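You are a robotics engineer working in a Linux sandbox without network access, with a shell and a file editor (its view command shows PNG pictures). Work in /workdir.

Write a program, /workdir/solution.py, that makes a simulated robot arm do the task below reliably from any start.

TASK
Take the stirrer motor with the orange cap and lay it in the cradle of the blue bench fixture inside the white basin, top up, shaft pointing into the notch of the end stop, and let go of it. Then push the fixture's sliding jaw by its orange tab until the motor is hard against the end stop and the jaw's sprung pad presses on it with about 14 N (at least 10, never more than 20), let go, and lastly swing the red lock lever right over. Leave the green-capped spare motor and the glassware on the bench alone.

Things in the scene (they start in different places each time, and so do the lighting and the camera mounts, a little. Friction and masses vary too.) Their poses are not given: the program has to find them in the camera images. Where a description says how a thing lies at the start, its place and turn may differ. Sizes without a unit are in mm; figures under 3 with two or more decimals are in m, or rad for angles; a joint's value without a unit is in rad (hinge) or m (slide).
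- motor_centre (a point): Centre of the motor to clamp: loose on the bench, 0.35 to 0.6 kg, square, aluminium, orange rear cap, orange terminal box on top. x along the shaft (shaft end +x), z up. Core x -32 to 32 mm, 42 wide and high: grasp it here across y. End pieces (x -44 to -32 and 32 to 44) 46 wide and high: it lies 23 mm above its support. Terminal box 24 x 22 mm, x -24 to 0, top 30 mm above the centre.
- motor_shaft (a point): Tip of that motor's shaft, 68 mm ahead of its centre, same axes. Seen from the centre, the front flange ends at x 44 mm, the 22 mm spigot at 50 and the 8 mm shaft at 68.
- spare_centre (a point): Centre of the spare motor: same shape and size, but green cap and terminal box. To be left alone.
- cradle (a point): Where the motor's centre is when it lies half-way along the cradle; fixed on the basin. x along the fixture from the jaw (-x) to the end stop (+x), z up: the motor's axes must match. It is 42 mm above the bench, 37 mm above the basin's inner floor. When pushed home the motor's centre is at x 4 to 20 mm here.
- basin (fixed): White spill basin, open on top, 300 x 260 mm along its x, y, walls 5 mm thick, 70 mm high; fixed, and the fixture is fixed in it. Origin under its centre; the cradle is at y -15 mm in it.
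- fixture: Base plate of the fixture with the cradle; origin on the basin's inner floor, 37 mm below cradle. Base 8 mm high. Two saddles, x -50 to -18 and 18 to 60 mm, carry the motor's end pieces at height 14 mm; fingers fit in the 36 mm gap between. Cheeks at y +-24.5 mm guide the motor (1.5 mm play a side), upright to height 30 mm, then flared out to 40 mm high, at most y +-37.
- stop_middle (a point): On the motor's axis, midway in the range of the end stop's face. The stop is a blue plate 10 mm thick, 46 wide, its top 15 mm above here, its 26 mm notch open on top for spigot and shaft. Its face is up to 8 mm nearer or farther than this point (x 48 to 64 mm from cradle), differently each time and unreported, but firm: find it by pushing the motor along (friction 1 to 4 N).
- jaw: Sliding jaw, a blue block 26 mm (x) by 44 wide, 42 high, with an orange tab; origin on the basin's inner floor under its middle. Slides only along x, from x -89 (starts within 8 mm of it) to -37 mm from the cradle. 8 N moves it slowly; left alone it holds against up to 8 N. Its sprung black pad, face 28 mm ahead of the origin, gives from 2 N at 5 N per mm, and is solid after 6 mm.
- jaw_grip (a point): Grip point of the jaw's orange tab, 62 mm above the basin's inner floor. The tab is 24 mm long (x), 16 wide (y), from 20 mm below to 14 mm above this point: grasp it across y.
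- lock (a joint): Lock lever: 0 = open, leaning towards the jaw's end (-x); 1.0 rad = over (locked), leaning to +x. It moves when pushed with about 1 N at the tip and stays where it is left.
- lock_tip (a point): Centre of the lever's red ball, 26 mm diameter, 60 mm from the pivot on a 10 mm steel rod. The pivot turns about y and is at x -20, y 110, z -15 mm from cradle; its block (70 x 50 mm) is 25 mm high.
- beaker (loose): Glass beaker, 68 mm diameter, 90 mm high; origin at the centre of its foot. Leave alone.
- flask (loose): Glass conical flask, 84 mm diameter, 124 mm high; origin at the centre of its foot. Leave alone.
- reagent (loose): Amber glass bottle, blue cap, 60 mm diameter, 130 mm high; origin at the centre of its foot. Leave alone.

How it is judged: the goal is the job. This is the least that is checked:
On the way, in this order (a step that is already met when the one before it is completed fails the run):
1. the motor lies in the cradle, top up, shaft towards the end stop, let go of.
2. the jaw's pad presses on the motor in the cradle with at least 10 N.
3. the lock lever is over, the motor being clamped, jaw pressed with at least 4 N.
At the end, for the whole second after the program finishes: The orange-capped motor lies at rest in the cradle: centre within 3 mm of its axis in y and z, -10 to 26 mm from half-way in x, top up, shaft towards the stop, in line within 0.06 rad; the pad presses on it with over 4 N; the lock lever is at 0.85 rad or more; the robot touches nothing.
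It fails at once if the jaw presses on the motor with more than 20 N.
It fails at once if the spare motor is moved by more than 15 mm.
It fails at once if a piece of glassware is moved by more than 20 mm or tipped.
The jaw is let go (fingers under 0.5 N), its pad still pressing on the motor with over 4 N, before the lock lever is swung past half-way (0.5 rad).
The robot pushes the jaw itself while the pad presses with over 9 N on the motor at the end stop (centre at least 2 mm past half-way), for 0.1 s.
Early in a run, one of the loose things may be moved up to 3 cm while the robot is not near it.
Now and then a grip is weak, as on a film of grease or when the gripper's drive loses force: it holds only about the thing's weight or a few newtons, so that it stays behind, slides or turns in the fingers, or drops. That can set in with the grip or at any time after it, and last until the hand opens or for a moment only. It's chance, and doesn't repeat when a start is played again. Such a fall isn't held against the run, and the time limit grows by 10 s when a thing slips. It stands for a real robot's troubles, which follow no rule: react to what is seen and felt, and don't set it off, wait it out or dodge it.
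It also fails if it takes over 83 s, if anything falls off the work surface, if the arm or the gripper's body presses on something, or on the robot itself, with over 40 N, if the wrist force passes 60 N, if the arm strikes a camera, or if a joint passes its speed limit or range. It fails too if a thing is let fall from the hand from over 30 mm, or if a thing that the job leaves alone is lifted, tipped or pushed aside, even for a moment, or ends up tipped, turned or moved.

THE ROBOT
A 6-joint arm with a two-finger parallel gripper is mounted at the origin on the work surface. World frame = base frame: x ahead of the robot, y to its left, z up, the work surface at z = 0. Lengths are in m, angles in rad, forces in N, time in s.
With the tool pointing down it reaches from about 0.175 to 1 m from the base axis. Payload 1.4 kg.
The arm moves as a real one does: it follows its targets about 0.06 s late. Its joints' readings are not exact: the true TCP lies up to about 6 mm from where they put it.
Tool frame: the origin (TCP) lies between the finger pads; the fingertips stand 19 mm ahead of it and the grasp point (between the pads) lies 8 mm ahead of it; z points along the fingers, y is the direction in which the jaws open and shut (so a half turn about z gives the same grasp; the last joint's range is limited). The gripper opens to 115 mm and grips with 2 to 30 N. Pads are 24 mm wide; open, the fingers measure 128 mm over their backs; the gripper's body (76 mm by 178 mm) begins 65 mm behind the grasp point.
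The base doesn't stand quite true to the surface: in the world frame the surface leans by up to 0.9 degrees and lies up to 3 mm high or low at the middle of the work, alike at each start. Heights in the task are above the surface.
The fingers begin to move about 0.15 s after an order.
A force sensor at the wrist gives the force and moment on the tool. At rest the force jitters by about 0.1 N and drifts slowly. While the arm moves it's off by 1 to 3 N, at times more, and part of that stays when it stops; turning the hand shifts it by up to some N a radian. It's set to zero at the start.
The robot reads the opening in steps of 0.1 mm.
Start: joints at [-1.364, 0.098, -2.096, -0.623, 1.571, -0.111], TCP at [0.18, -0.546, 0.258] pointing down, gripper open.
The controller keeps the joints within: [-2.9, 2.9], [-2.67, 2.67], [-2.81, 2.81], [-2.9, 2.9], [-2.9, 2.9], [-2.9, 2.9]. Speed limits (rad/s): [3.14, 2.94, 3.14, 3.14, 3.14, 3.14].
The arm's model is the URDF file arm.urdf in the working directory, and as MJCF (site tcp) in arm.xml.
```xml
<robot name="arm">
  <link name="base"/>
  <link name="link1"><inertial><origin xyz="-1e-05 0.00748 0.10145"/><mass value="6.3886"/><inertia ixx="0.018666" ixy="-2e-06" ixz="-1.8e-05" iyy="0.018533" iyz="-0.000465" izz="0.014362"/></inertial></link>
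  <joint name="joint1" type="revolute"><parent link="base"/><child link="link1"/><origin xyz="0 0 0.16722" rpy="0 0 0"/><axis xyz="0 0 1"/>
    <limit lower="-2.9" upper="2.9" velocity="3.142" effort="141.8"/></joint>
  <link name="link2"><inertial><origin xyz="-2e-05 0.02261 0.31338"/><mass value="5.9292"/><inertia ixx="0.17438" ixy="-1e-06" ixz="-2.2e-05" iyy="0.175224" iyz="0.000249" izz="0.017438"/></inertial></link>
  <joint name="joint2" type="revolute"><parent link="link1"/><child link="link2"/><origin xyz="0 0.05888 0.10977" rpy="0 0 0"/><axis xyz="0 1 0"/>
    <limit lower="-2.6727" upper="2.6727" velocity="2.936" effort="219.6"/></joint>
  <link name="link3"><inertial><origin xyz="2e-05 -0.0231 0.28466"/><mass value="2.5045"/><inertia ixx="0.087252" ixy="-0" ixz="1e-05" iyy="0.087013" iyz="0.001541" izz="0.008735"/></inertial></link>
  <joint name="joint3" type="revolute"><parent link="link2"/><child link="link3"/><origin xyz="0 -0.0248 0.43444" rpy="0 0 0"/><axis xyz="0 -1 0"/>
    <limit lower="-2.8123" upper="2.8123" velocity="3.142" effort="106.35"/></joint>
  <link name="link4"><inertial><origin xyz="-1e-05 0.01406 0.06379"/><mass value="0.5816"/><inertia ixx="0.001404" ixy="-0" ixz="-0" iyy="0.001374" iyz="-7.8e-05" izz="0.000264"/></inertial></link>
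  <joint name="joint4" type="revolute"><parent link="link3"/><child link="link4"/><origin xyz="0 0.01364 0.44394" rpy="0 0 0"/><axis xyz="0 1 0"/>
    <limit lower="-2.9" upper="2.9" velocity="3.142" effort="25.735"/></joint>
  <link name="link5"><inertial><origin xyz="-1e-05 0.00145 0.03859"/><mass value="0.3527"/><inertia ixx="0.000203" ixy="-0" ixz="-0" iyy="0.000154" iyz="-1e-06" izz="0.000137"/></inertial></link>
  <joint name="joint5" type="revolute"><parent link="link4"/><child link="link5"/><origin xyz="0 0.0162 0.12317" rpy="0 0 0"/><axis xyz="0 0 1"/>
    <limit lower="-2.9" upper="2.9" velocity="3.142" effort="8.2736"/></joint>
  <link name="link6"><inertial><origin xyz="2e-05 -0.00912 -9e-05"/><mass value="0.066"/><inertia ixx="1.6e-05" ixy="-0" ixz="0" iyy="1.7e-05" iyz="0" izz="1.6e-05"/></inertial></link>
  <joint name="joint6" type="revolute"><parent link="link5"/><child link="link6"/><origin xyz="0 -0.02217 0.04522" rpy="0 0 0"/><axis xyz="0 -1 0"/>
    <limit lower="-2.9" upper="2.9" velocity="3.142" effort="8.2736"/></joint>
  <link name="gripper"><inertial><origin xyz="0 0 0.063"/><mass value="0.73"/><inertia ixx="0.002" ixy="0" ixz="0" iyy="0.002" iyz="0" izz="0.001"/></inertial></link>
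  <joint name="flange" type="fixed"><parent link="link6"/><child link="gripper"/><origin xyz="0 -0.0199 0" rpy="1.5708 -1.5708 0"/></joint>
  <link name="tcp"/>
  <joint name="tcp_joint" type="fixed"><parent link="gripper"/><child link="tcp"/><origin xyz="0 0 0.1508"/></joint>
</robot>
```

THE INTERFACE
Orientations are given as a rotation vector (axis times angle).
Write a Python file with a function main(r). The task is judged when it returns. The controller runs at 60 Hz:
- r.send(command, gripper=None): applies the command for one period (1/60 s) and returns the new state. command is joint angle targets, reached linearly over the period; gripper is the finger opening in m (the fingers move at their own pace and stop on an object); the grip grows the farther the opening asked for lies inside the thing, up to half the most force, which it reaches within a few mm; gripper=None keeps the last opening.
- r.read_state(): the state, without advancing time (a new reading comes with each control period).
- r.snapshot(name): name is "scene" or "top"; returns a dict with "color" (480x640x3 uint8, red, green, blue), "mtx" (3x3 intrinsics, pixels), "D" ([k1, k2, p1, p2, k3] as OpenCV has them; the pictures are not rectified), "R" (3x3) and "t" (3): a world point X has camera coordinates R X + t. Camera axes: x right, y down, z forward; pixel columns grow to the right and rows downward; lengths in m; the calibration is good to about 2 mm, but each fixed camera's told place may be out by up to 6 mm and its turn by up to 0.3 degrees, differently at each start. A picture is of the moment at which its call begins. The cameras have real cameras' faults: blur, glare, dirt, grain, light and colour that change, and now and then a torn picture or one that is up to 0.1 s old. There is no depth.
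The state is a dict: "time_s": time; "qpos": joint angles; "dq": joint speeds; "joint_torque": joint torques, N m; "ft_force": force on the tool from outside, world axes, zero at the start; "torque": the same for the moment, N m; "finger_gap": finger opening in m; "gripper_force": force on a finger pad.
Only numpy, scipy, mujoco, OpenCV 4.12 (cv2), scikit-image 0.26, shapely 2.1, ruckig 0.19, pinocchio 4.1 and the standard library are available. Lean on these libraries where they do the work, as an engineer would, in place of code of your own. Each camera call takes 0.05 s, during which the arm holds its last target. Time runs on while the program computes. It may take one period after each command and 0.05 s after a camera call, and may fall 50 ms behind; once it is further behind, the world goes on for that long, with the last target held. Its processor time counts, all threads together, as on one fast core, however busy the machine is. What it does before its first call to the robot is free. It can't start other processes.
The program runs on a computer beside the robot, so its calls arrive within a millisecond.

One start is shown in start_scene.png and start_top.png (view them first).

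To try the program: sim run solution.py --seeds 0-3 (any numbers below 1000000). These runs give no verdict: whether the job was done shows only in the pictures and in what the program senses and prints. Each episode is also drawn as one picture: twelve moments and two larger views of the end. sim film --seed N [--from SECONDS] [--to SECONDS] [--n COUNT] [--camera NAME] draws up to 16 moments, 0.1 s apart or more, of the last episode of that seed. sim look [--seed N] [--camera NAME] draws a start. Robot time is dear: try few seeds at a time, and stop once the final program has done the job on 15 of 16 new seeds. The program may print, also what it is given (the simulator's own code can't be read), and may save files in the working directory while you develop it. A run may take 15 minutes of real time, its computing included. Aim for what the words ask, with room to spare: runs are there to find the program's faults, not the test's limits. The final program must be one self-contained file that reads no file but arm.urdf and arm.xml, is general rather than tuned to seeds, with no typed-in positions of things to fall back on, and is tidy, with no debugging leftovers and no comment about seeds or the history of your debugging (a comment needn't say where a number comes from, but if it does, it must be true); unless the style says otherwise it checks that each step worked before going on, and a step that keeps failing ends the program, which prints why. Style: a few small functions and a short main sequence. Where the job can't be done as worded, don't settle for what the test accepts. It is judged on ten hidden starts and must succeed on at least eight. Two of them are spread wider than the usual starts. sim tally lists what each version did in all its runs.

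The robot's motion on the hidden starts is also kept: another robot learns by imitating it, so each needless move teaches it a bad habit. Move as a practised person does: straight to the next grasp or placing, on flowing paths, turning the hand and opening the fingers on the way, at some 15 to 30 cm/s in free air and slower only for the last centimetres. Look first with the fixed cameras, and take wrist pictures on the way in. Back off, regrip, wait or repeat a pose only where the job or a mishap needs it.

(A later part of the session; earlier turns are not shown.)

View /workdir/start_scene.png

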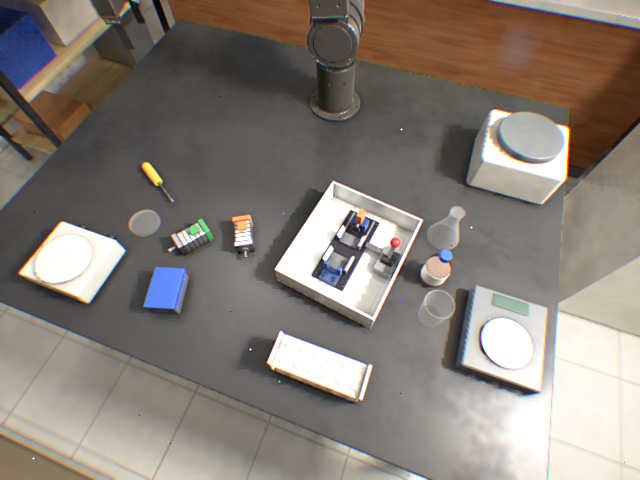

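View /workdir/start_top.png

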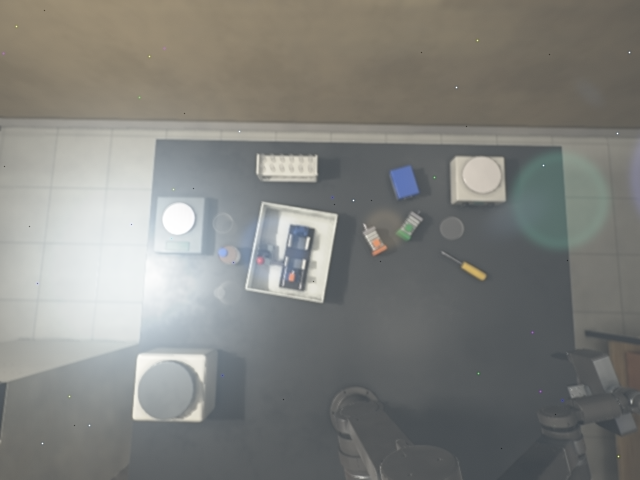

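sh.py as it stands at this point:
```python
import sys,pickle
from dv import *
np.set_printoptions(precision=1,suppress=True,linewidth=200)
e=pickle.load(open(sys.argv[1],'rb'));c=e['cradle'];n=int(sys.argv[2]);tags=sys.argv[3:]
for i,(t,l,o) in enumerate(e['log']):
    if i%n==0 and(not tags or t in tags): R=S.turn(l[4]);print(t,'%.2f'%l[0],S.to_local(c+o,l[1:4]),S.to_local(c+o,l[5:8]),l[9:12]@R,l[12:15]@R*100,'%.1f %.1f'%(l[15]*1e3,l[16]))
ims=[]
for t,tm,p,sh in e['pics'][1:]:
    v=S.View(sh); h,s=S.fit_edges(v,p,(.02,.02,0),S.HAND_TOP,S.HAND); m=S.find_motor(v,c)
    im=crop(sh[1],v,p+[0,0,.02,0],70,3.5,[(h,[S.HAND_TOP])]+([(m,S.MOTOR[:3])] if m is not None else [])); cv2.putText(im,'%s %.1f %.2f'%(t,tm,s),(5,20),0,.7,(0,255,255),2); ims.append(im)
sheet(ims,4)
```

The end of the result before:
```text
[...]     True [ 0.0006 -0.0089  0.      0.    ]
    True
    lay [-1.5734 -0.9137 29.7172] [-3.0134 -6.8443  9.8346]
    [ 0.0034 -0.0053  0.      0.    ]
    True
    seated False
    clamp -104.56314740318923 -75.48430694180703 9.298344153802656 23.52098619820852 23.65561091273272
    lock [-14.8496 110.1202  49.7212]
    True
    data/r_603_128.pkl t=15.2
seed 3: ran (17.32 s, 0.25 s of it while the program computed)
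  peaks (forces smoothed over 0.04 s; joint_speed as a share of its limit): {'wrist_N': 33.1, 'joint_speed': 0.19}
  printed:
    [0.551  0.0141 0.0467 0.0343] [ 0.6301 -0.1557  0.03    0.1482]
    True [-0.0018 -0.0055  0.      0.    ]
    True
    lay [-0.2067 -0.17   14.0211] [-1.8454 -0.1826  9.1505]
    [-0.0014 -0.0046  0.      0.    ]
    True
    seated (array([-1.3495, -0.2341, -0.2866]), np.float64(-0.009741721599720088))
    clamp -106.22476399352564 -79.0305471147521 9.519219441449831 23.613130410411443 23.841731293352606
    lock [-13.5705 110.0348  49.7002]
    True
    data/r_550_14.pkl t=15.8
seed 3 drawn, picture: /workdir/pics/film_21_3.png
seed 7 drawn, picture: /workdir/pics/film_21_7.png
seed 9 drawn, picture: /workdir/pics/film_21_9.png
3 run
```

```bash
cd /workdir; python sh.py data/r_603_128.pkl 4 pick carry lay | tail -95
```

View /workdir/z.png

```text
pick 1.13 [-344.5 -533.7  163.3] [-355.9 -540.6  167.9] [-0.2  1.6 -0.3] [-0.5 -1.3 -1.5] 60.0 0.0
pick 1.20 [-329.3 -524.5  158.4] [-340.8 -531.3  163. ] [-2.   1.6  1. ] [-0.2 -0.7 -1.2] 60.0 0.0
pick 1.27 [-314.2 -515.2  153.5] [-325.7 -522.1  158.1] [-0.9  1.2 -1. ] [-1.  -1.5 -0.9] 60.0 0.0
pick 1.33 [-299.  -506.   148.7] [-310.5 -512.9  153.2] [-0.3  2.9 -0.3] [-0.6 -1.8 -1. ] 60.0 0.0
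pick 1.40 [-283.9 -496.7  143.8] [-295.4 -503.6  148.4] [-0.8  2.4 -0.5] [-0.7 -1.8 -1.7] 60.0 0.0
pick 1.47 [-268.8 -487.5  139. ] [-280.4 -494.1  143.2] [-0.4  3.7 -1. ] [-0.7 -0.9 -1.1] 60.0 0.0
pick 1.53 [-253.6 -478.2  134.1] [-265.5 -484.5  137.9] [-0.8  2.4 -0.6] [-1.  -1.8 -2.6] 60.0 0.0
pick 1.60 [-238.5 -469.   129.3] [-250.5 -475.1  132.9] [-0.8  1.5 -0. ] [-1.6 -2.2 -2. ] 60.0 0.0
pick 1.67 [-223.3 -459.7  124.4] [-235.3 -465.9  128.1] [-1.7  2.  -0. ] [-1.3 -0.9 -3.8] 60.0 0.0
pick 1.73 [-208.2 -450.5  119.5] [-220.2 -456.7  123.3] [-0.9  2.1 -0.4] [-1.9 -2.4 -4.1] 60.0 0.0
pick 1.80 [-193.1 -441.2  114.7] [-205.  -447.5  118.4] [-0.9  2.1  0.3] [-1.4 -1.5 -3.8] 60.0 0.0
pick 1.87 [-177.9 -432.   109.8] [-189.9 -438.3  113.5] [-0.4  2.6  0.9] [-2.3 -2.1 -4. ] 60.0 0.0
pick 1.93 [-162.8 -422.8  105. ] [-174.8 -429.   108.7] [-0.5  2.6 -0.8] [-1.6 -2.3 -4.6] 60.0 0.0
pick 2.00 [-148.1 -413.8  100.3] [-159.7 -419.8  103.8] [0.5 2.4 0. ] [-2.2 -2.4 -4. ] 60.0 0.0
pick 2.07 [-135.1 -405.8   96.1] [-145.2 -411.    99. ] [ 1.2  4.1 -0.5] [-1.8 -5.3 -4.3] 60.0 0.0
pick 2.13 [-125.2 -399.8   92.9] [-132.4 -403.2   94.6] [1.2 4.7 0. ] [-1.9 -6.6 -4.3] 60.0 0.0
pick 2.20 [-119.  -396.    90.9] [-122.9 -397.4   91.2] [ 1.4  4.4 -0.1] [-2.6 -7.4 -5.5] 60.0 0.0
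pick 2.27 [-116.3 -394.3   90. ] [-117.4 -394.    89.1] [ 0.8  4.1 -0.2] [-2.7 -8.4 -5.2] 60.0 0.0
pick 2.33 [-115.5 -393.9   89.8] [-115.4 -392.9   88.5] [ 0.1  4.3 -0.4] [-2.3 -5.5 -5.8] 60.0 0.0
pick 2.55 [-115.1 -384.9   89.8] [-115.  -384.9   90.1] [-0.1  4.4 -0.1] [-2.6 -1.5 -6. ] 60.0 0.0
pick 2.62 [-114.7 -384.7   89.4] [-115.1 -385.    90.2] [-0.3  4.3 -0.1] [-2.4 -1.2 -6.8] 60.0 0.0
pick 2.68 [-113.  -383.7   88. ] [-114.9 -385.    90.3] [-0.5  4.3  0.3] [-3.2  0.1 -5.9] 60.0 0.0
pick 2.75 [-109.1 -381.5   84.6] [-113.1 -384.3   89.3] [-0.7  4.   0.7] [-2.6  2.2 -5.1] 60.0 0.0
pick 2.82 [-103.3 -378.2   79.6] [-108.7 -382.1   86.2] [-0.5  4.   0.8] [-2.   2.1 -5.5] 60.0 0.0
pick 2.88 [ -96.4 -374.2   73.7] [-102.2 -378.4   80.5] [0.6 4.5 0.9] [-2.7 -0.2 -6. ] 60.0 0.0
pick 2.95 [ -89.3 -370.2   67.5] [ -94.7 -373.9   73. ] [0.4 3.7 0.7] [-1.8 -1.8 -5.1] 60.0 0.0
pick 3.02 [ -82.3 -366.2   61.3] [ -87.5 -369.2   65.2] [-0.3  4.1 -0.2] [-2.6 -2.2 -5.6] 60.0 0.0
pick 3.08 [ -76.1 -362.6   54.7] [ -80.5 -364.7   58. ] [-1.2  4.   0. ] [-2.  -3.3 -5.6] 60.0 0.0
pick 3.15 [ -71.7 -360.1   47.3] [ -74.3 -361.2   51.6] [ 0.2  4.5 -0.3] [-2.3 -5.1 -5.9] 60.0 0.0
pick 3.22 [ -69.5 -358.9   38.7] [ -69.8 -359.1   44.7] [0.  4.  0.3] [-2.4 -5.7 -5.8] 60.0 0.0
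pick 3.28 [ -68.9 -358.5   29.6] [ -67.7 -358.1   36.5] [0.8 4.1 0.4] [-3.  -4.2 -6.1] 60.0 0.0
pick 3.35 [ -68.9 -358.5   21. ] [ -67.7 -357.8   27.1] [-0.7  3.7  1.2] [-3.1 -1.9 -6.3] 60.0 0.0
pick 3.42 [ -68.9 -358.5   13.8] [ -68.2 -357.4   17.8] [-0.   4.4 -0.3] [-2.2 -1.8 -5.8] 60.0 0.0
pick 3.48 [ -68.9 -358.5    8.3] [ -68.9 -357.    10. ] [-1.   4.6 -1.1] [-2.1 -2.  -5.8] 60.0 0.0
pick 3.55 [ -68.9 -358.5    4.1] [ -69.3 -357.     4.6] [-0.5  3.8 -0.8] [-2.2 -1.7 -5.2] 60.0 0.0
pick 3.62 [ -68.9 -358.5    1.1] [ -69.2 -357.4    1.4] [-0.2  4.2 -0. ] [-1.3 -1.6 -5.8] 60.0 0.0
pick 3.68 [ -68.9 -358.5   -0.5] [ -68.9 -357.9   -0.3] [-0.5  4.2 -0.4] [-2.3 -2.4 -5.8] 60.0 0.0
pick 3.75 [ -68.9 -358.5   -1.1] [ -68.7 -358.2   -1.1] [-0.4  4.1 -0.2] [-2.5 -1.4 -5.9] 60.0 0.0
pick 3.82 [ -68.9 -358.5   -1.2] [ -68.6 -358.4   -1. ] [ 0.   3.9 -0. ] [-2.2 -2.3 -4.8] 60.0 0.0
pick 3.88 [ -68.9 -358.5   -1.2] [ -68.6 -358.5   -1. ] [-0.   4.  -0.2] [-3.1 -1.5 -5.3] 60.0 0.0
pick 3.95 [ -68.9 -358.5   -1.2] [ -68.7 -358.5   -1. ] [-0.2  4.  -0.2] [-2.2 -2.  -4.7] 60.0 0.0
pick 4.02 [ -68.9 -358.5   -1.2] [ -68.7 -358.6   -1. ] [ 0.   4.1 -0.1] [-1.7 -2.4 -5.8] 56.6 0.0
pick 4.08 [ -68.9 -358.5   -1.2] [ -68.7 -358.6   -1. ] [ 0.1  4.  -0. ] [-1.3 -2.  -6.1] 47.8 0.0
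pick 4.15 [ -68.9 -358.5   -1.2] [ -68.6 -358.7   -0.9] [0.3 4.4 0.6] [ 0.6 -6.2 -5.6] 42.1 14.9
pick 4.22 [ -68.9 -358.5   -1.2] [ -68.6 -358.7   -0.9] [0.1 4.  0.1] [-10.9  -4.5  -5.3] 42.1 14.9
carry 4.28 [ -68.9 -358.5   -1.1] [ -68.6 -358.7   -0.9] [-0.1  4.1 -0.2] [-12.1  -4.4  -5.4] 42.1 14.9
carry 4.35 [ -68.9 -358.5   -0.1] [ -68.7 -358.6   -0.9] [ 0.1  3.6 -2.4] [-11.8  -3.9  -5.1] 42.1 14.9
carry 4.42 [ -68.9 -358.5    2.9] [ -69.2 -358.3   -0.7] [ 0.3  4.6 -4.3] [-3.8 -2.4 -7. ] 42.1 14.9
carry 4.48 [ -68.9 -358.5    9. ] [ -69.9 -357.8    1.5] [ 0.1  4.5 -4.9] [-3.7 -2.1 -5.8] 42.1 14.9
carry 4.55 [ -68.9 -358.5   18.3] [ -70.3 -357.5    7.5] [ 0.1  4.2 -4.6] [-2.9 -2.  -5.3] 42.1 14.9
carry 4.62 [ -68.9 -358.5   30. ] [ -70.3 -357.5   17.7] [-0.2  4.3 -4.7] [-3.2 -2.2 -5.2] 42.1 14.9
carry 4.68 [ -68.9 -358.5   42.8] [ -69.9 -357.8   31. ] [-0.   4.  -3.9] [-4.3 -2.1 -5.9] 42.1 14.9
carry 4.75 [ -68.8 -358.3   55.7] [ -69.4 -358.1   45.4] [-0.1  3.2 -4. ] [-5.5 -2.9 -5. ] 42.1 14.9
carry 4.82 [ -68.6 -357.    67.8] [ -69.5 -358.    59.3] [ 0.   3.4 -3.5] [-4.6 -1.3 -5.5] 42.1 14.9
carry 4.88 [ -67.8 -352.8   77.8] [ -69.3 -357.1   72. ] [-0.6  3.8 -2.8] [-8.1  5.1 -5.3] 42.1 14.9
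carry 4.95 [ -66.2 -344.3   84.7] [ -67.7 -353.4   82.9] [-1.1  3.3 -2.7] [-13.1   7.   -5.1] 42.1 14.9
carry 5.02 [ -63.8 -331.3   88.4] [ -65.2 -345.    90.5] [-1.   2.3 -3.7] [-15.6   5.8  -5. ] 42.1 14.9
carry 5.08 [ -60.7 -315.1   89.8] [ -62.4 -331.5   93.9] [-0.6  3.5 -2.9] [-12.1   3.8  -5.4] 42.1 14.9
carry 5.15 [ -57.3 -297.2   90. ] [ -59.9 -313.9   93.7] [-0.9  3.3 -3. ] [-5.3  0.1 -4.8] 42.1 14.9
carry 5.22 [ -53.9 -279.1   90. ] [ -57.3 -294.8   92.3] [-0.2  3.3 -4.4] [-2.2 -1.8 -4.3] 42.1 14.9
carry 5.28 [ -50.5 -260.9   90. ] [ -54.3 -275.9   91.1] [-0.1  3.2 -4.5] [-1.6 -2.4 -4.7] 42.1 14.9
carry 5.35 [ -47.1 -242.8   90. ] [ -50.9 -257.4   90.7] [ 0.2  3.9 -4.4] [-2.8 -3.2 -4.2] 42.1 14.9
carry 5.42 [ -43.7 -224.6   90. ] [ -47.3 -239.3   90.8] [ 0.3  3.3 -3.8] [-3.  -4.3 -4. ] 42.1 14.9
carry 5.48 [ -40.3 -206.5   90. ] [ -43.8 -221.2   90.9] [-1.3  3.7 -3.8] [-3.7 -4.3 -4.1] 42.1 14.9
carry 5.55 [ -36.9 -188.3   90. ] [ -40.3 -203.1   91. ] [ 0.2  3.4 -3. ] [-3.1 -3.8 -4.2] 42.1 14.9
carry 5.62 [ -33.5 -170.2   90. ] [ -36.8 -184.9   91. ] [-0.3  2.9 -3.9] [-2.9 -3.3 -3.3] 42.1 14.9
carry 5.68 [ -30.1 -152.    90. ] [ -33.4 -166.8   91. ] [-1.5  1.8 -3.9] [-3.4 -3.9 -3.7] 42.1 14.9
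carry 5.75 [ -26.7 -133.9   90. ] [ -30.1 -148.6   91. ] [-0.9  2.4 -3.5] [-3.1 -4.3 -4.5] 42.1 14.9
carry 5.82 [ -23.2 -115.7   90. ] [ -26.9 -130.4   91.3] [-0.4  3.1 -4.1] [-2.8 -2.6 -2.9] 42.1 14.9
carry 5.88 [-19.8 -97.6  90. ] [ -23.4 -112.3   91.8] [ 0.1  3.9 -4. ] [-2.9 -3.  -2.7] 42.1 14.9
carry 5.95 [-16.4 -79.4  90. ] [-19.9 -94.2  92. ] [-1.   3.3 -3.2] [-2.  -3.2 -2.8] 42.1 14.9
carry 6.02 [-13.  -61.3  90. ] [-16.4 -76.1  92. ] [ 0.3  3.3 -3.9] [-2.8 -3.3 -3.4] 42.1 14.9
carry 6.08 [ -9.7 -43.4  89.9] [-12.9 -57.9  92. ] [-0.2  2.9 -4.2] [-1.5 -2.8 -2.8] 42.1 14.9
carry 6.15 [ -6.6 -27.1  89.3] [ -9.5 -40.2  91.9] [-0.8  3.  -4.2] [ 1.4 -4.6 -2.5] 42.1 14.9
carry 6.22 [ -4.2 -14.2  87.5] [ -6.2 -24.2  91.5] [-0.3  4.5 -4. ] [ 8.  -6.2 -2.4] 42.1 14.9
carry 6.28 [-2.6 -5.7 84.2] [ -3.7 -11.6  89.7] [-0.9  4.1 -3.3] [10.5 -4.3 -3.1] 42.1 14.9
carry 6.35 [-1.8 -1.5 79.4] [-1.9 -3.7 86.5] [-1.   4.2 -3.5] [11.  -4.7 -2.8] 42.1 14.9
carry 6.42 [-1.5 -0.1 73.9] [-1.1 -0.3 81.3] [-1.   3.8 -3.6] [ 7.2 -5.7 -3.6] 42.1 14.9
carry 6.48 [-1.5  0.  68.9] [-1.1  0.1 74.7] [ 0.   2.5 -3.6] [-4.6 -5.2 -2.7] 42.1 14.9
carry 6.55 [-1.5  0.  65.2] [-1.7 -0.1 68.1] [-0.4  3.7 -4.2] [-1.6 -3.2 -3.3] 42.1 14.9
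carry 6.62 [-1.5  0.  63.1] [-2.4 -0.3 63.2] [-0.8  3.1 -4.8] [-3.5 -3.1 -3.3] 42.1 14.9
carry 6.68 [-1.5  0.  62.2] [-2.6 -0.4 60.8] [-1.1  3.1 -4.5] [-3.1 -2.1 -3.3] 42.1 14.9
carry 6.75 [-1.5  0.  62. ] [-2.3 -0.4 60.6] [-1.   2.9 -4.2] [-2.3 -2.7 -3.3] 42.1 14.9
lay 6.97 [-3.9 -2.4 61.7] [-5.2 -3.7 61.7] [-1.2  2.8 -3.7] [-2.6 -1.1 -2.7] 42.1 14.9
lay 7.03 [-2.7 -1.3 59.6] [-4.1 -3.1 62.1] [-1.3  2.6 -3.7] [-4.3 -0.7 -2.5] 42.1 14.9
lay 7.10 [-2.1 -0.7 55.6] [-1.8 -1.9 61.4] [-0.7  2.7 -3.3] [-0.6 -5.6 -2.7] 42.1 14.9
lay 7.17 [-1.8 -0.3 50.3] [-0.2 -1.1 57.7] [-0.5  2.8 -3. ] [-1.  -7.4 -2.5] 42.1 14.9
lay 7.23 [-1.7 -0.2 44.9] [-0.4 -0.6 51. ] [-1.   3.2 -4. ] [-1.6 -2.1 -2.9] 42.1 14.9
lay 7.30 [-1.6 -0.1 39.4] [-1.1 -0.4 43.7] [-1.1  2.6 -3.9] [-2.1 -2.4 -2.8] 42.1 14.9
lay 7.37 [-1.5 -0.  34.2] [-1.5 -0.3 37.2] [-1.2  1.7 -4.3] [-1.8 -3.1 -2.9] 42.1 14.9
lay 7.43 [-1.5 -0.  29.9] [-1.8 -0.3 31.6] [-1.6  1.5 -2.6] [-31.8  -0.1  -8.8] 42.1 14.9
lay 7.50 [-1.5 -0.  28.3] [-0.7 -1.3 28.8] [-6.6 -6.9 16. ] [-149.7   95.1   -2.7] 42.0 15.0
lay 7.57 [-1.5 -0.  28.3] [-0.5 -1.5 27.7] [-1.5 -4.8 -4.4] [-165.    -4.1   -6.7] 42.0 15.0
lay 7.63 [-1.5 -0.  28.3] [-1.2 -0.9 27.1] [-1.3  2.6 -1.9] [-11.6  -2.7  -2.3] 42.6 1.1
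lay 7.70 [-1.5 -0.  28.3] [-1.1 -0.3 27.3] [-1.   2.1 -0.3] [-8.3 -0.3 -3.2] 49.5 0.0
```

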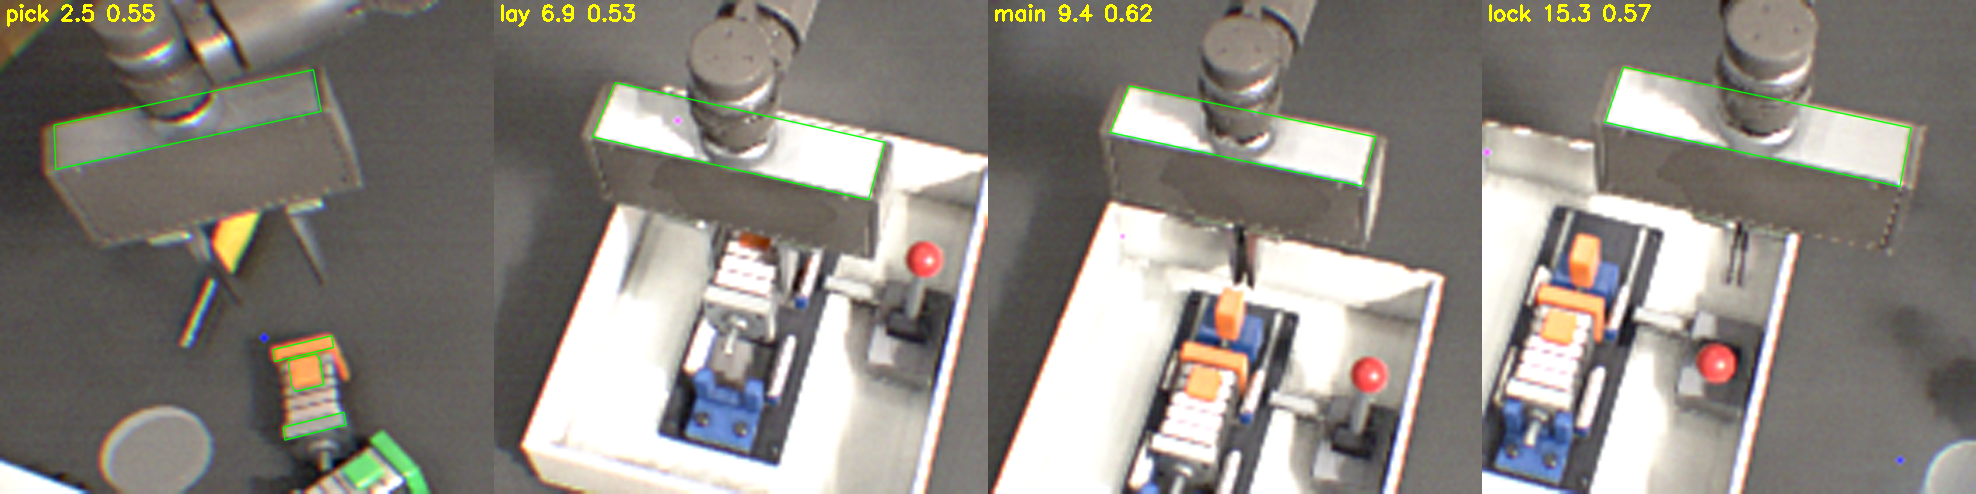

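```bash
cd /workdir; python sh.py data/r_533_170.pkl 3 lay clamp lock; python sh.py data/r_550_14.pkl 3 lay
```

View /workdir/pics/film_21_3.png

```text
lay 7.39 [-2.3 -1.7 61.6] [-2.6 -2.8 61.9] [-2.2  0.9 -3.8] [2.1 3.4 3.1] 42.1 14.9
lay 7.44 [-2.  -1.  60.2] [-2.3 -2.5 62.1] [-2.5  0.7 -4. ] [-0.9  7.   3.5] 42.1 14.9
lay 7.49 [-1.8 -0.6 57.8] [-1.6 -1.8 61.9] [-2.2  0.9 -3.5] [1.9 5.6 2.7] 42.1 14.9
lay 7.54 [-1.7 -0.4 54.3] [-0.6 -1.  60.6] [-2.4  0.8 -2.8] [2.8 2.1 2.9] 42.1 14.9
lay 7.59 [-1.6 -0.2 50.2] [-0.1 -0.4 57.4] [-1.8  1.2 -2.7] [5.  0.1 2.6] 42.1 14.9
lay 7.64 [-1.6 -0.1 46.2] [-0.2 -0.2 52.7] [-1.5  1.2 -4. ] [2.9 1.2 1.5] 42.1 14.9
lay 7.69 [-1.5 -0.1 42.1] [-0.7 -0.2 47.2] [-2.1  2.  -4.4] [2.4 2.9 3.8] 42.1 14.9
lay 7.74 [-1.5 -0.1 38.1] [-1.1 -0.2 42. ] [-1.7  1.1 -4.8] [2.2 1.9 2.8] 42.1 14.9
lay 7.79 [-1.5 -0.  34.2] [-1.4 -0.2 37.2] [-1.8  0.9 -4.2] [2.6 2.4 3.1] 42.1 14.9
lay 7.84 [-1.5 -0.  30.9] [-1.6 -0.3 33. ] [-1.8  0.6 -4.7] [2.5 1.9 3.1] 42.1 14.9
lay 7.89 [-1.5 -0.  28.1] [-1.8 -0.3 29.4] [-2.2  1.1 -4. ] [2.5 1.9 3.2] 42.1 14.9
lay 7.94 [-1.5 -0.  25.6] [-1.9 -0.3 26.5] [-2.1  0.9 -4.2] [1.9 2.7 2.7] 42.1 14.9
lay 7.99 [-1.5 -0.  23.6] [-1.9 -0.2 24.3] [-2.3  0.5 -3.3] [2.  1.5 3. ] 42.1 14.9
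lay 8.04 [-1.5 -0.  21.8] [-1.9 -0.2 22.5] [-2.   0.8 -3.9] [1.1 1.3 2.6] 42.1 14.9
lay 8.09 [-1.5 -0.  20.2] [-1.8 -0.1 21.1] [-2.3  0.8 -4.2] [3.1 1.8 3.2] 42.1 14.9
lay 8.14 [-1.5 -0.  18.9] [-1.8 -0.1 19.9] [-2.3  0.9 -3.8] [1.9 2.3 2.9] 42.1 14.9
lay 8.19 [-1.5 -0.  17.8] [-1.8 -0.1 18.7] [-2.5  0.9 -4. ] [1.4 2.4 3.3] 42.1 14.9
lay 8.24 [-1.5 -0.  16.8] [-1.9 -0.1 17.7] [-2.2  0.3 -4.1] [-0.3  2.4  2.6] 42.1 14.9
lay 8.29 [-1.5 -0.  16. ] [-1.8 -0.1 16.8] [-1.9 -0.1 -4.1] [-5.5  1.9  0.7] 42.1 14.9
lay 8.34 [-1.5 -0.  15.3] [-1.7 -0.1 16. ] [-1.9  0.1 -3.8] [-12.1   0.6   0.3] 42.1 14.9
lay 8.39 [-1.5 -0.  14.7] [-1.7 -0.1 15.3] [-2.4  0.1 -3.9] [-15.9   2.5  -1. ] 42.1 14.9
lay 8.44 [-1.5 -0.  14.1] [-1.5 -0.1 14.8] [-3.4 -0.6 -0. ] [-28.2  13.8   9.3] 42.1 14.9
lay 8.49 [-1.5 -0.  13.8] [-1.1 -0.1 14.7] [-3.8 -1.9  1.4] [-49.3  15.8  15. ] 42.1 14.9
lay 8.54 [-1.5 -0.  13.4] [-0.7 -0.1 14.6] [-4.4 -3.   3.4] [-65.6  21.5  20.3] 42.1 14.9
lay 8.59 [-1.5 -0.2 13. ] [-0.6 -0.1 14.5] [-4.5 -3.8  5. ] [-82.9  24.7  22.1] 42.1 14.9
lay 8.64 [-1.5 -0.2 13. ] [-0.5 -0.1 14.4] [-4.4 -4.2  5.3] [-90.1  23.   21.2] 42.1 14.9
lay 8.69 [-1.5 -0.2 13. ] [-0.4 -0.1 14.3] [-6.  -4.8  7.8] [-100.6   49.4   18.3] 42.1 14.9
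lay 8.74 [-1.5 -0.2 13. ] [-0.4 -0.1 14.3] [-5.8 -4.6  7.2] [-100.1   47.3   17.9] 42.1 14.9
lay 8.79 [-1.5 -0.2 13. ] [-0.6  0.5 14.2] [-2.6  0.9  0.2] [3.5 5.  2.9] 45.5 0.0
lay 8.84 [-1.5 -0.2 13. ] [-0.6  0.4 14.1] [-2.2  0.7  0. ] [3.3 4.7 3.2] 51.9 0.0
clamp 10.64 [-119.    0.   36.] [-118.4    0.5   36.8] [-2.2  0.9  0.3] [3.6 4.3 2.2] 4.0 0.0
clamp 10.69 [-118.7    0.    36. ] [-118.4    0.4   36.9] [-2.3  1.   0.1] [3.  3.9 2.1] 4.0 0.0
clamp 10.74 [-118.1    0.    36. ] [-118.3    0.3   36.9] [-2.2  1.   0. ] [2.9 4.2 2.4] 4.0 0.0
clamp 10.79 [-117.2    0.    36. ] [-118.1    0.1   37. ] [-2.4  0.7  0.1] [2.6 5.1 2.3] 4.0 0.0
clamp 10.84 [-116.    0.   36.] [-117.4    0.    37. ] [-2.8  0.9  0.3] [2.5 5.4 2. ] 4.0 0.0
clamp 10.89 [-114.7    0.    36. ] [-116.2    0.    37. ] [-2.7  1.1 -0. ] [2.6 5.3 2.8] 4.0 0.0
clamp 10.94 [-113.4    0.    36. ] [-114.7    0.    36.9] [-2.1  0.8 -0.2] [3.4 4.7 3.6] 4.0 0.0
clamp 10.99 [-112.1    0.    36. ] [-113.1    0.1   36.8] [-1.8  1.2 -0. ] [3.5 3.9 2.7] 4.0 0.0
clamp 11.04 [-110.8    0.    36. ] [-111.7    0.1   36.6] [-2.4  1.4 -0.1] [3.4 4.1 3.2] 4.0 0.0
clamp 11.09 [-109.5    0.    36. ] [-110.4    0.1   36.4] [-2.1  0.8 -0.4] [2.9 4.  2.8] 4.0 0.0
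clamp 11.14 [-108.2    0.    36. ] [-109.3    0.    36.2] [-2.2  1.  -0.6] [2.6 4.2 3.5] 4.0 0.0
clamp 11.19 [-106.9    0.    36. ] [-108.1   -0.    36.1] [-2.6  1.2  0.1] [3.5 3.8 2.8] 4.0 0.0
clamp 11.24 [-105.7    0.    36. ] [-107.3    0.    35.8] [-12.1  -0.6   8.9] [-20.5 156.6   0.8] 4.0 4.6
clamp 11.29 [-104.5    0.    36. ] [-106.5    0.    35.7] [-11.6  -0.4   8.7] [-14.2 152.5   0.4] 4.0 4.6
clamp 11.34 [-103.3    0.    36. ] [-105.5    0.    35.7] [-11.3  -0.5   9.6] [-20.4 154.   -0.1] 4.0 4.7
clamp 11.39 [-102.    0.   36.] [-104.5    0.    35.7] [-11.6  -0.4   9. ] [-24.6 155.3  -0.5] 4.0 4.7
clamp 11.44 [-100.8    0.    36. ] [-103.3    0.    35.7] [-12.   -1.    9.2] [-25.2 158.    0.7] 4.0 4.8
clamp 11.49 [-99.5   0.   36. ] [-102.     0.    35.7] [-11.8  -0.6   9.4] [-27.5 159.    0.2] 4.0 4.8
clamp 11.54 [-98.2   0.   36. ] [-100.7    0.    35.7] [-12.2  -1.1   9.4] [-30.2 159.3  -0.7] 4.0 4.8
clamp 11.59 [-96.9   0.   36. ] [-99.4   0.   35.7] [-11.9  -1.4   9.5] [-31.3 158.4  -1. ] 4.0 4.8
clamp 11.64 [-95.6   0.   36. ] [-98.1   0.   35.7] [-13.8  -1.   11.7] [-36.2 191.5  -0.4] 4.0 5.9
clamp 11.69 [-94.5   0.   36. ] [-96.9   0.   35.7] [-13.   -0.9  10.7] [-30.4 171.2  -0.6] 4.0 5.2
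clamp 11.74 [-93.3   0.   36. ] [-95.7   0.   35.7] [-13.1  -1.6  10.5] [-34.6 172.7  -1. ] 4.0 5.3
clamp 11.79 [-92.1   0.   36. ] [-94.5   0.   35.7] [-12.7  -1.3  10. ] [-33.5 171.5  -0.3] 4.0 5.3
clamp 11.84 [-90.9   0.   36. ] [-93.3   0.   35.7] [-12.8  -1.4  10.4] [-33.7 173.1  -0.5] 4.0 5.3
clamp 11.89 [-89.7   0.   36. ] [-92.1   0.   35.8] [-13.3  -0.8  10.4] [-35.2 172.9  -0.8] 4.0 5.3
clamp 11.94 [-88.5   0.   36. ] [-90.9   0.   35.8] [-12.6  -1.2  10.6] [-36.  172.6  -1. ] 4.0 5.3
clamp 11.99 [-87.3   0.   36. ] [-89.7   0.   35.8] [-12.5  -1.   10.6] [-35.5 173.5  -1.9] 4.0 5.3
clamp 12.04 [-86.1   0.   36. ] [-88.5   0.   35.8] [-12.8  -1.   10.4] [-36.9 172.8  -0.4] 4.0 5.3
clamp 12.09 [-84.9   0.   36. ] [-87.3   0.   35.8] [-12.8  -1.3  11. ] [-37.6 172.9  -1.3] 4.0 5.3
clamp 12.14 [-83.6   0.   36. ] [-86.    0.   35.8] [-13.   -1.2  10.8] [-38.  172.6  -0.6] 4.0 5.3
clamp 12.19 [-82.4   0.   36. ] [-84.8   0.   35.8] [-12.6  -1.4  11.2] [-38.2 172.9  -1.5] 4.0 5.3
clamp 12.24 [-81.2   0.   36. ] [-83.6   0.   35.8] [-12.7  -1.1  10.9] [-37.8 173.2  -1.1] 4.0 5.3
clamp 12.29 [-80.1   0.   36. ] [-82.5   0.1  35.8] [-17.6  -2.2  16. ] [-52.  252.8  -2.4] 4.0 7.8
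clamp 12.34 [-79.4   0.   36. ] [-81.8   0.1  35.6] [-20.7  -2.2  17.5] [-55.4 302.5  -2.8] 4.0 9.2
clamp 12.39 [-78.9   0.   36. ] [-81.5   0.1  35.5] [-22.3  -2.1  19.2] [-54.3 325.4  -3.5] 4.0 10.0
clamp 12.44 [-78.6   0.   36. ] [-81.2   0.1  35.3] [-23.5  -2.5  20.6] [-59.9 343.   -4.1] 4.0 10.5
clamp 12.49 [-78.3   0.   36. ] [-81.1   0.1  35.3] [-24.   -2.8  21.5] [-67.  355.2  -4.5] 4.0 10.9
clamp 12.54 [-78.1   0.   36. ] [-80.9   0.1  35.3] [-24.8  -3.1  21.9] [-67.9 365.7  -4.6] 4.0 11.2
clamp 12.59 [-77.9   0.   36. ] [-80.8   0.1  35.3] [-25.3  -2.9  22.1] [-70.2 374.   -4.7] 4.0 11.5
clamp 12.64 [-77.7   0.   36. ] [-80.7   0.1  35.3] [-25.5  -3.   22.9] [-73.1 380.9  -6.2] 4.0 11.7
clamp 12.69 [-77.6   0.   36. ] [-80.6   0.1  35.3] [-26.1  -3.1  23.5] [-74.2 387.   -5.4] 4.0 11.9
clamp 12.74 [-77.6   0.   36. ] [-80.6   0.1  35.3] [-26.1  -3.2  23.8] [-76.9 393.   -5.3] 4.0 12.0
clamp 12.79 [-77.6   0.   36. ] [-80.6   0.1  35.3] [-26.1  -3.3  23.6] [-76.8 391.5  -6.1] 4.0 12.0
clamp 12.84 [-77.6   0.   36. ] [-80.6   0.1  35.3] [-26.1  -3.3  23.8] [-77.8 391.9  -5.8] 4.0 12.0
clamp 12.89 [-77.6   0.   36. ] [-80.5   0.1  35.3] [-25.9  -3.3  23.8] [-77.4 391.8  -5.7] 4.0 12.0
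clamp 12.94 [-77.6   0.   36. ] [-80.6   0.1  35.3] [-26.2  -3.4  23.7] [-77.5 391.7  -6.6] 4.0 12.0
clamp 12.99 [-77.6   0.   36. ] [-80.6   0.1  35.3] [-26.2  -3.3  23.7] [-77.7 391.4  -5.7] 4.0 12.0
lock 13.04 [-77.7   0.   36. ] [-80.6   0.1  35.3] [-26.2  -3.3  23.8] [-77.  391.6  -5.6] 4.0 12.0
lock 13.09 [-77.9   0.   36. ] [-80.6   0.1  35.3] [-26.3  -3.3  23.9] [-77.7 391.8  -5.8] 4.0 12.0
lock 13.14 [-78.4   0.   36.1] [-80.5   0.1  35.3] [-26.2  -3.3  23.6] [-78.  391.7  -5.3] 4.0 12.0
lock 13.19 [-79.3   0.   36.2] [-80.6   0.1  35.3] [-23.4  -2.3  22.4] [-58.5 345.3  -4.4] 4.0 10.7
lock 13.24 [-80.7   0.   36.4] [-80.7   0.1  35.4] [-12.6   1.2  10.3] [  4.9 171.1   1.3] 4.0 5.3
lock 13.29 [-82.4   0.   36.7] [-81.3   0.   35.5] [-6.1  3.3  2. ] [44.5 74.3  3.6] 4.0 2.2
lock 13.34 [-84.3   0.   37. ] [-82.2  -0.3  35.6] [-1.9  0.5 -0.4] [4.  5.9 2.9] 4.0 0.1
lock 13.39 [-86.2   0.1  37.2] [-83.6  -0.5  36.1] [-2.3  0.4 -0.2] [4.3 3.4 3.6] 4.0 0.0
lock 13.44 [-87.9   0.7  37.6] [-85.5  -0.5  36.5] [-1.8  0.5 -0.1] [2.3 2.9 2.7] 4.0 0.0
lock 13.49 [-89.4   2.7  38. ] [-87.6  -0.1  36.9] [-1.9  0.3 -0.1] [0.2 4.1 2.8] 4.0 0.0
lock 13.54 [-90.2   6.8  38.6] [-89.5   1.7  37.5] [-2.2 -0.3 -1. ] [-2.   4.4  2.8] 4.0 0.0
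lock 13.59 [-90.6  13.2  39.4] [-90.9   5.4  38.1] [-2.1 -0.3 -1. ] [-2.4  5.6  3.1] 4.0 0.0
lock 13.64 [-90.4  21.4  40.3] [-91.9  11.5  38.8] [-2.8 -0.6 -0.9] [-2.5  6.6  3.1] 4.0 0.0
lock 13.69 [-90.   30.8  41.4] [-91.6  19.9  40.3] [-2.6 -0.4 -0.5] [-0.4  6.6  2.9] 4.0 0.0
lock 13.74 [-89.6  40.4  42.4] [-90.4  29.9  42. ] [-1.8 -0.3 -0.8] [1.9 3.4 3.4] 4.0 0.0
lock 13.79 [-89.1  50.1  43.5] [-89.3  40.4  43.6] [-1.6  0.6  0.6] [3.1 3.1 2.9] 4.0 0.0
lock 13.84 [-88.6  59.9  44.5] [-88.4  50.7  44.9] [-2.5  0.6 -0.8] [3.  4.1 2.5] 4.0 0.0
lock 13.89 [-88.1  69.6  45.6] [-87.9  60.7  45.9] [-2.4  0.6 -1.3] [3.8 4.1 3.2] 4.0 0.0
lock 13.94 [-87.6  79.2  46.6] [-87.6  70.4  46.9] [-2.3  0.9 -0.3] [3.3 3.6 2.5] 4.0 0.0
lock 13.99 [-86.9  88.6  47.7] [-87.3  80.1  47.8] [-2.5  0.8 -1.2] [4.1 4.2 2.7] 4.0 0.0
lock 14.04 [-85.7  96.8  48.6] [-86.7  89.5  48.8] [-3.1 -0.1 -0.6] [4.9 6.1 3. ] 4.0 0.0
lock 14.09 [-83.7 103.2  49.3] [-85.7  98.   49.7] [-2.9  1.3  0.3] [6.3 5.8 2.8] 4.0 0.0
lock 14.14 [-80.7 107.3  49.7] [-83.7 104.8  50.5] [-2.9  1.6  0.7] [8.1 6.3 2.5] 4.0 0.0
lock 14.19 [-76.7 109.3  49.9] [-80.6 109.2  50.9] [-2.6  1.3  0.9] [8.2 6.3 3.3] 4.0 0.0
lock 14.24 [-72.1 109.9  50. ] [-76.8 111.2  50.9] [-3.1  1.5  0.5] [7.8 6.1 2.5] 4.0 0.0
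lock 14.29 [-67.2 110.   50. ] [-72.4 111.6  50.6] [-2.6  1.   0.3] [4.8 4.2 2.7] 4.0 0.0
lock 14.34 [-62.3 110.   50. ] [-68.1 111.4  50.1] [-6.3  0.6  3.7] [ 0.1 76.2  1.4] 4.0 2.1
lock 14.39 [-57.4 110.   50. ] [-63.3 110.6  49.8] [-5.6  1.2  3. ] [-0.2 59.4  2.2] 4.0 1.6
lock 14.44 [-52.6 110.   50. ] [-58.1 110.   49.7] [-5.2  0.5  2. ] [-2.3 49.4  1.8] 4.0 1.3
lock 14.49 [-47.7 110.   50. ] [-52.8 109.7  49.7] [-5.2  0.1  1.7] [-2.8 41.   2.6] 4.0 1.1
lock 14.54 [-42.8 110.   50. ] [-47.5 109.6  49.9] [-4.1  0.4  1.3] [-5.4 35.1  1.4] 4.0 1.0
lock 14.59 [-37.9 110.   50. ] [-42.3 109.6  50. ] [-3.5  0.9  1.4] [-3.7 31.3  2.4] 4.0 0.8
lock 14.64 [-33.3 110.   50. ] [-37.4 109.6  50. ] [-3.8  0.6  0.7] [-3.9 26.9  2.9] 4.0 0.7
lock 14.69 [-29.5 110.   50. ] [-32.7 109.6  50. ] [-3.6  0.5  1.5] [-5.9 23.3  1.9] 4.0 0.7
lock 14.74 [-26.6 110.   50. ] [-28.6 109.7  50. ] [-3.6  0.   1. ] [-11.4  20.6   1.7] 4.0 0.6
lock 14.79 [-24.9 110.   50. ] [-25.6 109.7  49.8] [-3.3  0.2  0.6] [-14.5  19.    1.4] 4.0 0.6
lock 14.84 [-24.2 110.   50. ] [-23.9 109.7  49.7] [-2.5  0.   0.4] [-11.7  17.5   2. ] 4.0 0.5
lock 14.89 [-24. 110.  50.] [-23.3 109.7  49.6] [-2.8  0.2  0.8] [-7.9 17.1  2.5] 4.0 0.5
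lock 14.94 [-23.9 110.   50. ] [-23.4 109.6  49.6] [-2.4  0.4  0.6] [-1.8  9.5  2.7] 4.0 0.2
lock 14.99 [-23. 110.  50.] [-23.5 109.6  49.5] [-2.6  0.6 -0. ] [2.4 4.1 3.1] 4.0 0.0
lock 15.04 [-21.8 110.   50. ] [-23.5 109.6  49.5] [-2.6  0.6 -0.1] [2.5 5.4 2.9] 4.0 0.0
lock 15.09 [-20.5 110.   50. ] [-23.  109.6  49.5] [-3.4  0.4 -0.5] [-0.3 26.8  2.3] 4.0 0.6
lock 15.14 [-19.3 110.   50. ] [-21.9 109.7  49.6] [-3.5  0.4 -1.6] [-7.  27.8  2. ] 4.0 0.7
lock 15.19 [-18.1 110.   50. ] [-20.4 109.8  49.7] [-3.6  0.5 -1.3] [-9.  28.6  2.3] 4.0 0.7
lock 15.24 [-16.9 110.   50. ] [-18.8 109.9  49.8] [-3.6  0.1 -1.4] [-8.5 29.1  2.5] 4.0 0.7
lock 15.29 [-15.7 110.   50. ] [-17.3 110.   49.9] [-3.2  0.1 -1.3] [-5.8 30.2  2.6] 4.0 0.7
lock 15.34 [-14.5 110.   50. ] [-16.  110.   49.8] [-3.7  0.3 -1.1] [-4.3 31.4  1.3] 4.0 0.7
lock 15.39 [-13.2 110.   50. ] [-14.7 110.   49.8] [-3.5  0.4 -1.1] [-3.6 32.2  2.1] 4.0 0.7
lock 15.44 [-12.4 110.   50. ] [-13.9 110.1  49.5] [-11.9  -1.1   4.4] [-37.6 172.3  -2.1] 4.0 4.8
lock 15.49 [-12.6 110.   50.1] [-13.7 110.2  49.3] [-19.2  -3.9  13.8] [-92.4 303.3  -5.7] 4.0 8.9
lock 15.54 [-13.3 110.   50.3] [-13.7 110.2  49.3] [-18.3  -3.4  13. ] [-79.1 282.9  -5.3] 4.0 8.2
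lock 15.59 [-14.8 110.   50.8] [-13.9 110.1  49.4] [-12.1  -1.1   7.6] [-34.8 171.4  -2.1] 4.0 4.9
lock 15.64 [-17.4 110.   51.8] [-14.4 109.8  49.9] [-2.   0.4 -0.4] [2.9 2.4 3. ] 4.0 0.0
lock 15.69 [-20.7 110.   53.8] [-15.8 109.7  50.9] [-1.7  0.8 -0.7] [2.5 0.3 3. ] 4.0 0.0
lock 15.74 [-24.2 110.   57.2] [-18.8 109.7  52.6] [-1.2  0.9 -0.9] [3.7 1.3 3.6] 4.0 0.0
lock 15.79 [-27.4 110.   62.5] [-23.1 109.4  55.2] [-1.   0.6 -0.7] [3.9 3.6 2.9] 4.0 0.0
lock 15.84 [-30.1 110.   69.4] [-27.7 108.9  59.6] [-2.2  1.4 -0.5] [2.9 6.1 2.5] 4.0 0.0
lock 15.89 [-32.3 110.   77.5] [-31.3 108.7  66.2] [-2.3  1.1 -0.6] [2.8 6.7 3.1] 4.0 0.0
lock 15.94 [-34.2 110.   85.4] [-33.6 108.9  74.8] [-3.4  1.  -0.4] [2.3 5.6 2.2] 4.0 0.0
lock 15.99 [-35.6 110.   91.9] [-34.8 109.3  84.3] [-3.8  1.3  0.3] [2.3 5.6 2.1] 4.0 0.0
lock 16.04 [-36.6 110.   96.4] [-35.4 109.9  93.3] [-2.6  1.2  1.7] [2.7 4.7 2. ] 4.0 0.0
lock 16.09 [-37.2 110.   98.9] [-35.7 110.3 100. ] [-2.5  0.4  1. ] [3.4 4.9 3.3] 4.0 0.0
lock 16.14 [-37.4 110.   99.8] [-36.  110.5 103.4] [-2.4  1.1  1. ] [3.1 5.2 3. ] 4.0 0.0
lock 16.19 [-37.4 110.  100. ] [-36.4 110.4 103.9] [-2.1  1.3  0.1] [3.4 4.3 2.8] 4.0 0.0
lay 6.86 [-1.7 -0.5 61.3] [-1.5 -1.2 62.4] [-1.7  0.3 -5.1] [-0.1  0.1  0.4] 42.1 14.9
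lay 6.91 [-1.6 -0.3 59.5] [-1.2 -1.2 62.5] [-1.7 -0.1 -4.8] [-1.2  3.5 -0.5] 42.1 14.9
lay 6.96 [-1.6 -0.2 56.7] [-0.7 -1.2 61.9] [-1.6  0.4 -4.4] [-0.9  1.  -0.6] 42.1 14.9
lay 7.01 [-1.6 -0.1 52.9] [-0.2 -1.  59.9] [-1.  -0.1 -4.3] [-0.8 -0.9 -0.5] 42.1 14.9
lay 7.06 [-1.5 -0.1 48.9] [-0.1 -0.9 56.1] [-0.9 -0.  -4. ] [-0.4 -3.5 -0. ] 42.1 14.9
lay 7.11 [-1.5 -0.  44.8] [-0.5 -0.7 51. ] [-0.7  0.4 -4.9] [-1.5 -1.1 -0.5] 42.1 14.9
lay 7.16 [-1.5 -0.  40.8] [-1.2 -0.5 45.3] [-1.6 -0.1 -5.4] [-0.2  0.2  0.7] 42.1 14.9
lay 7.21 [-1.5 -0.  36.7] [-1.9 -0.3 40. ] [-1.5  0.4 -5.5] [-0.2  1.8 -0.5] 42.1 14.9
lay 7.26 [-1.5 -0.  33.1] [-2.2 -0.2 35.3] [-1.5  0.  -5.7] [-0.7  0.7 -0.1] 42.1 14.9
lay 7.31 [-1.5 -0.  29.9] [-2.4 -0.1 31.3] [-1.7 -0.4 -5.7] [-0.5 -0.7 -0.8] 42.1 14.9
lay 7.36 [-1.5 -0.  27.2] [-2.5 -0.  27.9] [-1.7  0.  -5.6] [-0.5 -0.4  0.3] 42.1 14.9
lay 7.41 [-1.5 -0.  24.9] [-2.6  0.  25.3] [-1.5  0.2 -5.7] [-0.6 -0.3 -0.8] 42.1 14.9
lay 7.46 [-1.5 -0.  22.9] [-2.6  0.1 23.2] [-1.8  0.1 -5.3] [-1.4 -0.3 -0.7] 42.1 14.9
lay 7.51 [-1.5 -0.  21.2] [-2.4  0.1 21.7] [-1.2 -0.  -5.5] [-0.6 -0.2  0.1] 42.1 14.9
lay 7.56 [-1.5 -0.  19.8] [-2.2  0.1 20.5] [-1.3 -0.1 -5.2] [-0.  -0.  -0.5] 42.1 14.9
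lay 7.61 [-1.5 -0.  18.5] [-1.9  0.1 19.4] [-1.6  0.1 -4.9] [-1.  -0.8 -0.2] 42.1 14.9
lay 7.66 [-1.5 -0.  17.4] [-1.7  0.  18.5] [-1.6 -0.1 -5.1] [-0.3 -0.8 -0.2] 42.1 14.9
lay 7.71 [-1.5 -0.  16.5] [-1.5  0.  17.6] [-1.5  0.1 -4.8] [-0.5 -0.4  0. ] 42.1 14.9
lay 7.76 [-1.5 -0.  15.7] [-1.4 -0.  16.7] [-1.7  0.  -5. ] [-0.4 -0.2 -0.2] 42.1 14.9
lay 7.81 [-1.5 -0.  15.1] [-1.4 -0.  16. ] [-1.8 -0.4 -5. ] [-0.8  0.5  0.3] 42.1 14.9
lay 7.86 [-1.5 -0.  14.5] [-1.4  0.  15.2] [-1.7 -0.1 -5. ] [-0.3 -0.4  0.2] 42.1 14.9
lay 7.91 [-1.5 -0.  14. ] [-1.5  0.  14.6] [-1.6 -0.  -5. ] [-0.5  0.3 -0.5] 42.1 14.9
lay 7.96 [-1.5 -0.  13.5] [-1.5  0.  14.1] [-1.6 -0.1 -4.5] [-1.7 -2.1  0.2] 42.1 14.9
lay 8.01 [-1.5 -0.  13.1] [-1.1 -0.  14. ] [-2.5  0.1 -0.2] [-3.1 14.6 -0.7] 42.1 14.9
lay 8.06 [-1.5 -0.  12.8] [-0.7 -0.1 14. ] [-2.6  0.2  1.4] [-3.2 21.2 -1.1] 42.1 14.9
lay 8.11 [-1.5 -0.  12.4] [-0.3 -0.2 14. ] [-3.1  0.2  3.5] [-0.3 30.4 -0.2] 42.1 14.9
lay 8.16 [-1.5 -0.  12.3] [-0.  -0.2 14. ] [-4.2  0.4  6.2] [ 2.9 47.8 -0.8] 42.1 14.9
lay 8.21 [-1.5 -0.  12.3] [ 0.2 -0.2 14. ] [-4.6  0.2  7.2] [ 5.2 53.2 -0.7] 42.1 14.9
lay 8.26 [-1.5 -0.  12.3] [ 0.2 -0.2 14. ] [-4.6  0.5  6.9] [ 4.5 51.9 -0.3] 42.1 14.9
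lay 8.31 [-1.5 -0.  12.3] [ 0.1 -0.2 13.8] [-2.  -0.1 -0.4] [0.  2.5 0.1] 43.8 0.0
lay 8.36 [-1.5 -0.  12.3] [-0.  -0.2 13.7] [-1.5 -0.  -0.1] [ 0.7  1.3 -0.4] 49.6 0.0
```

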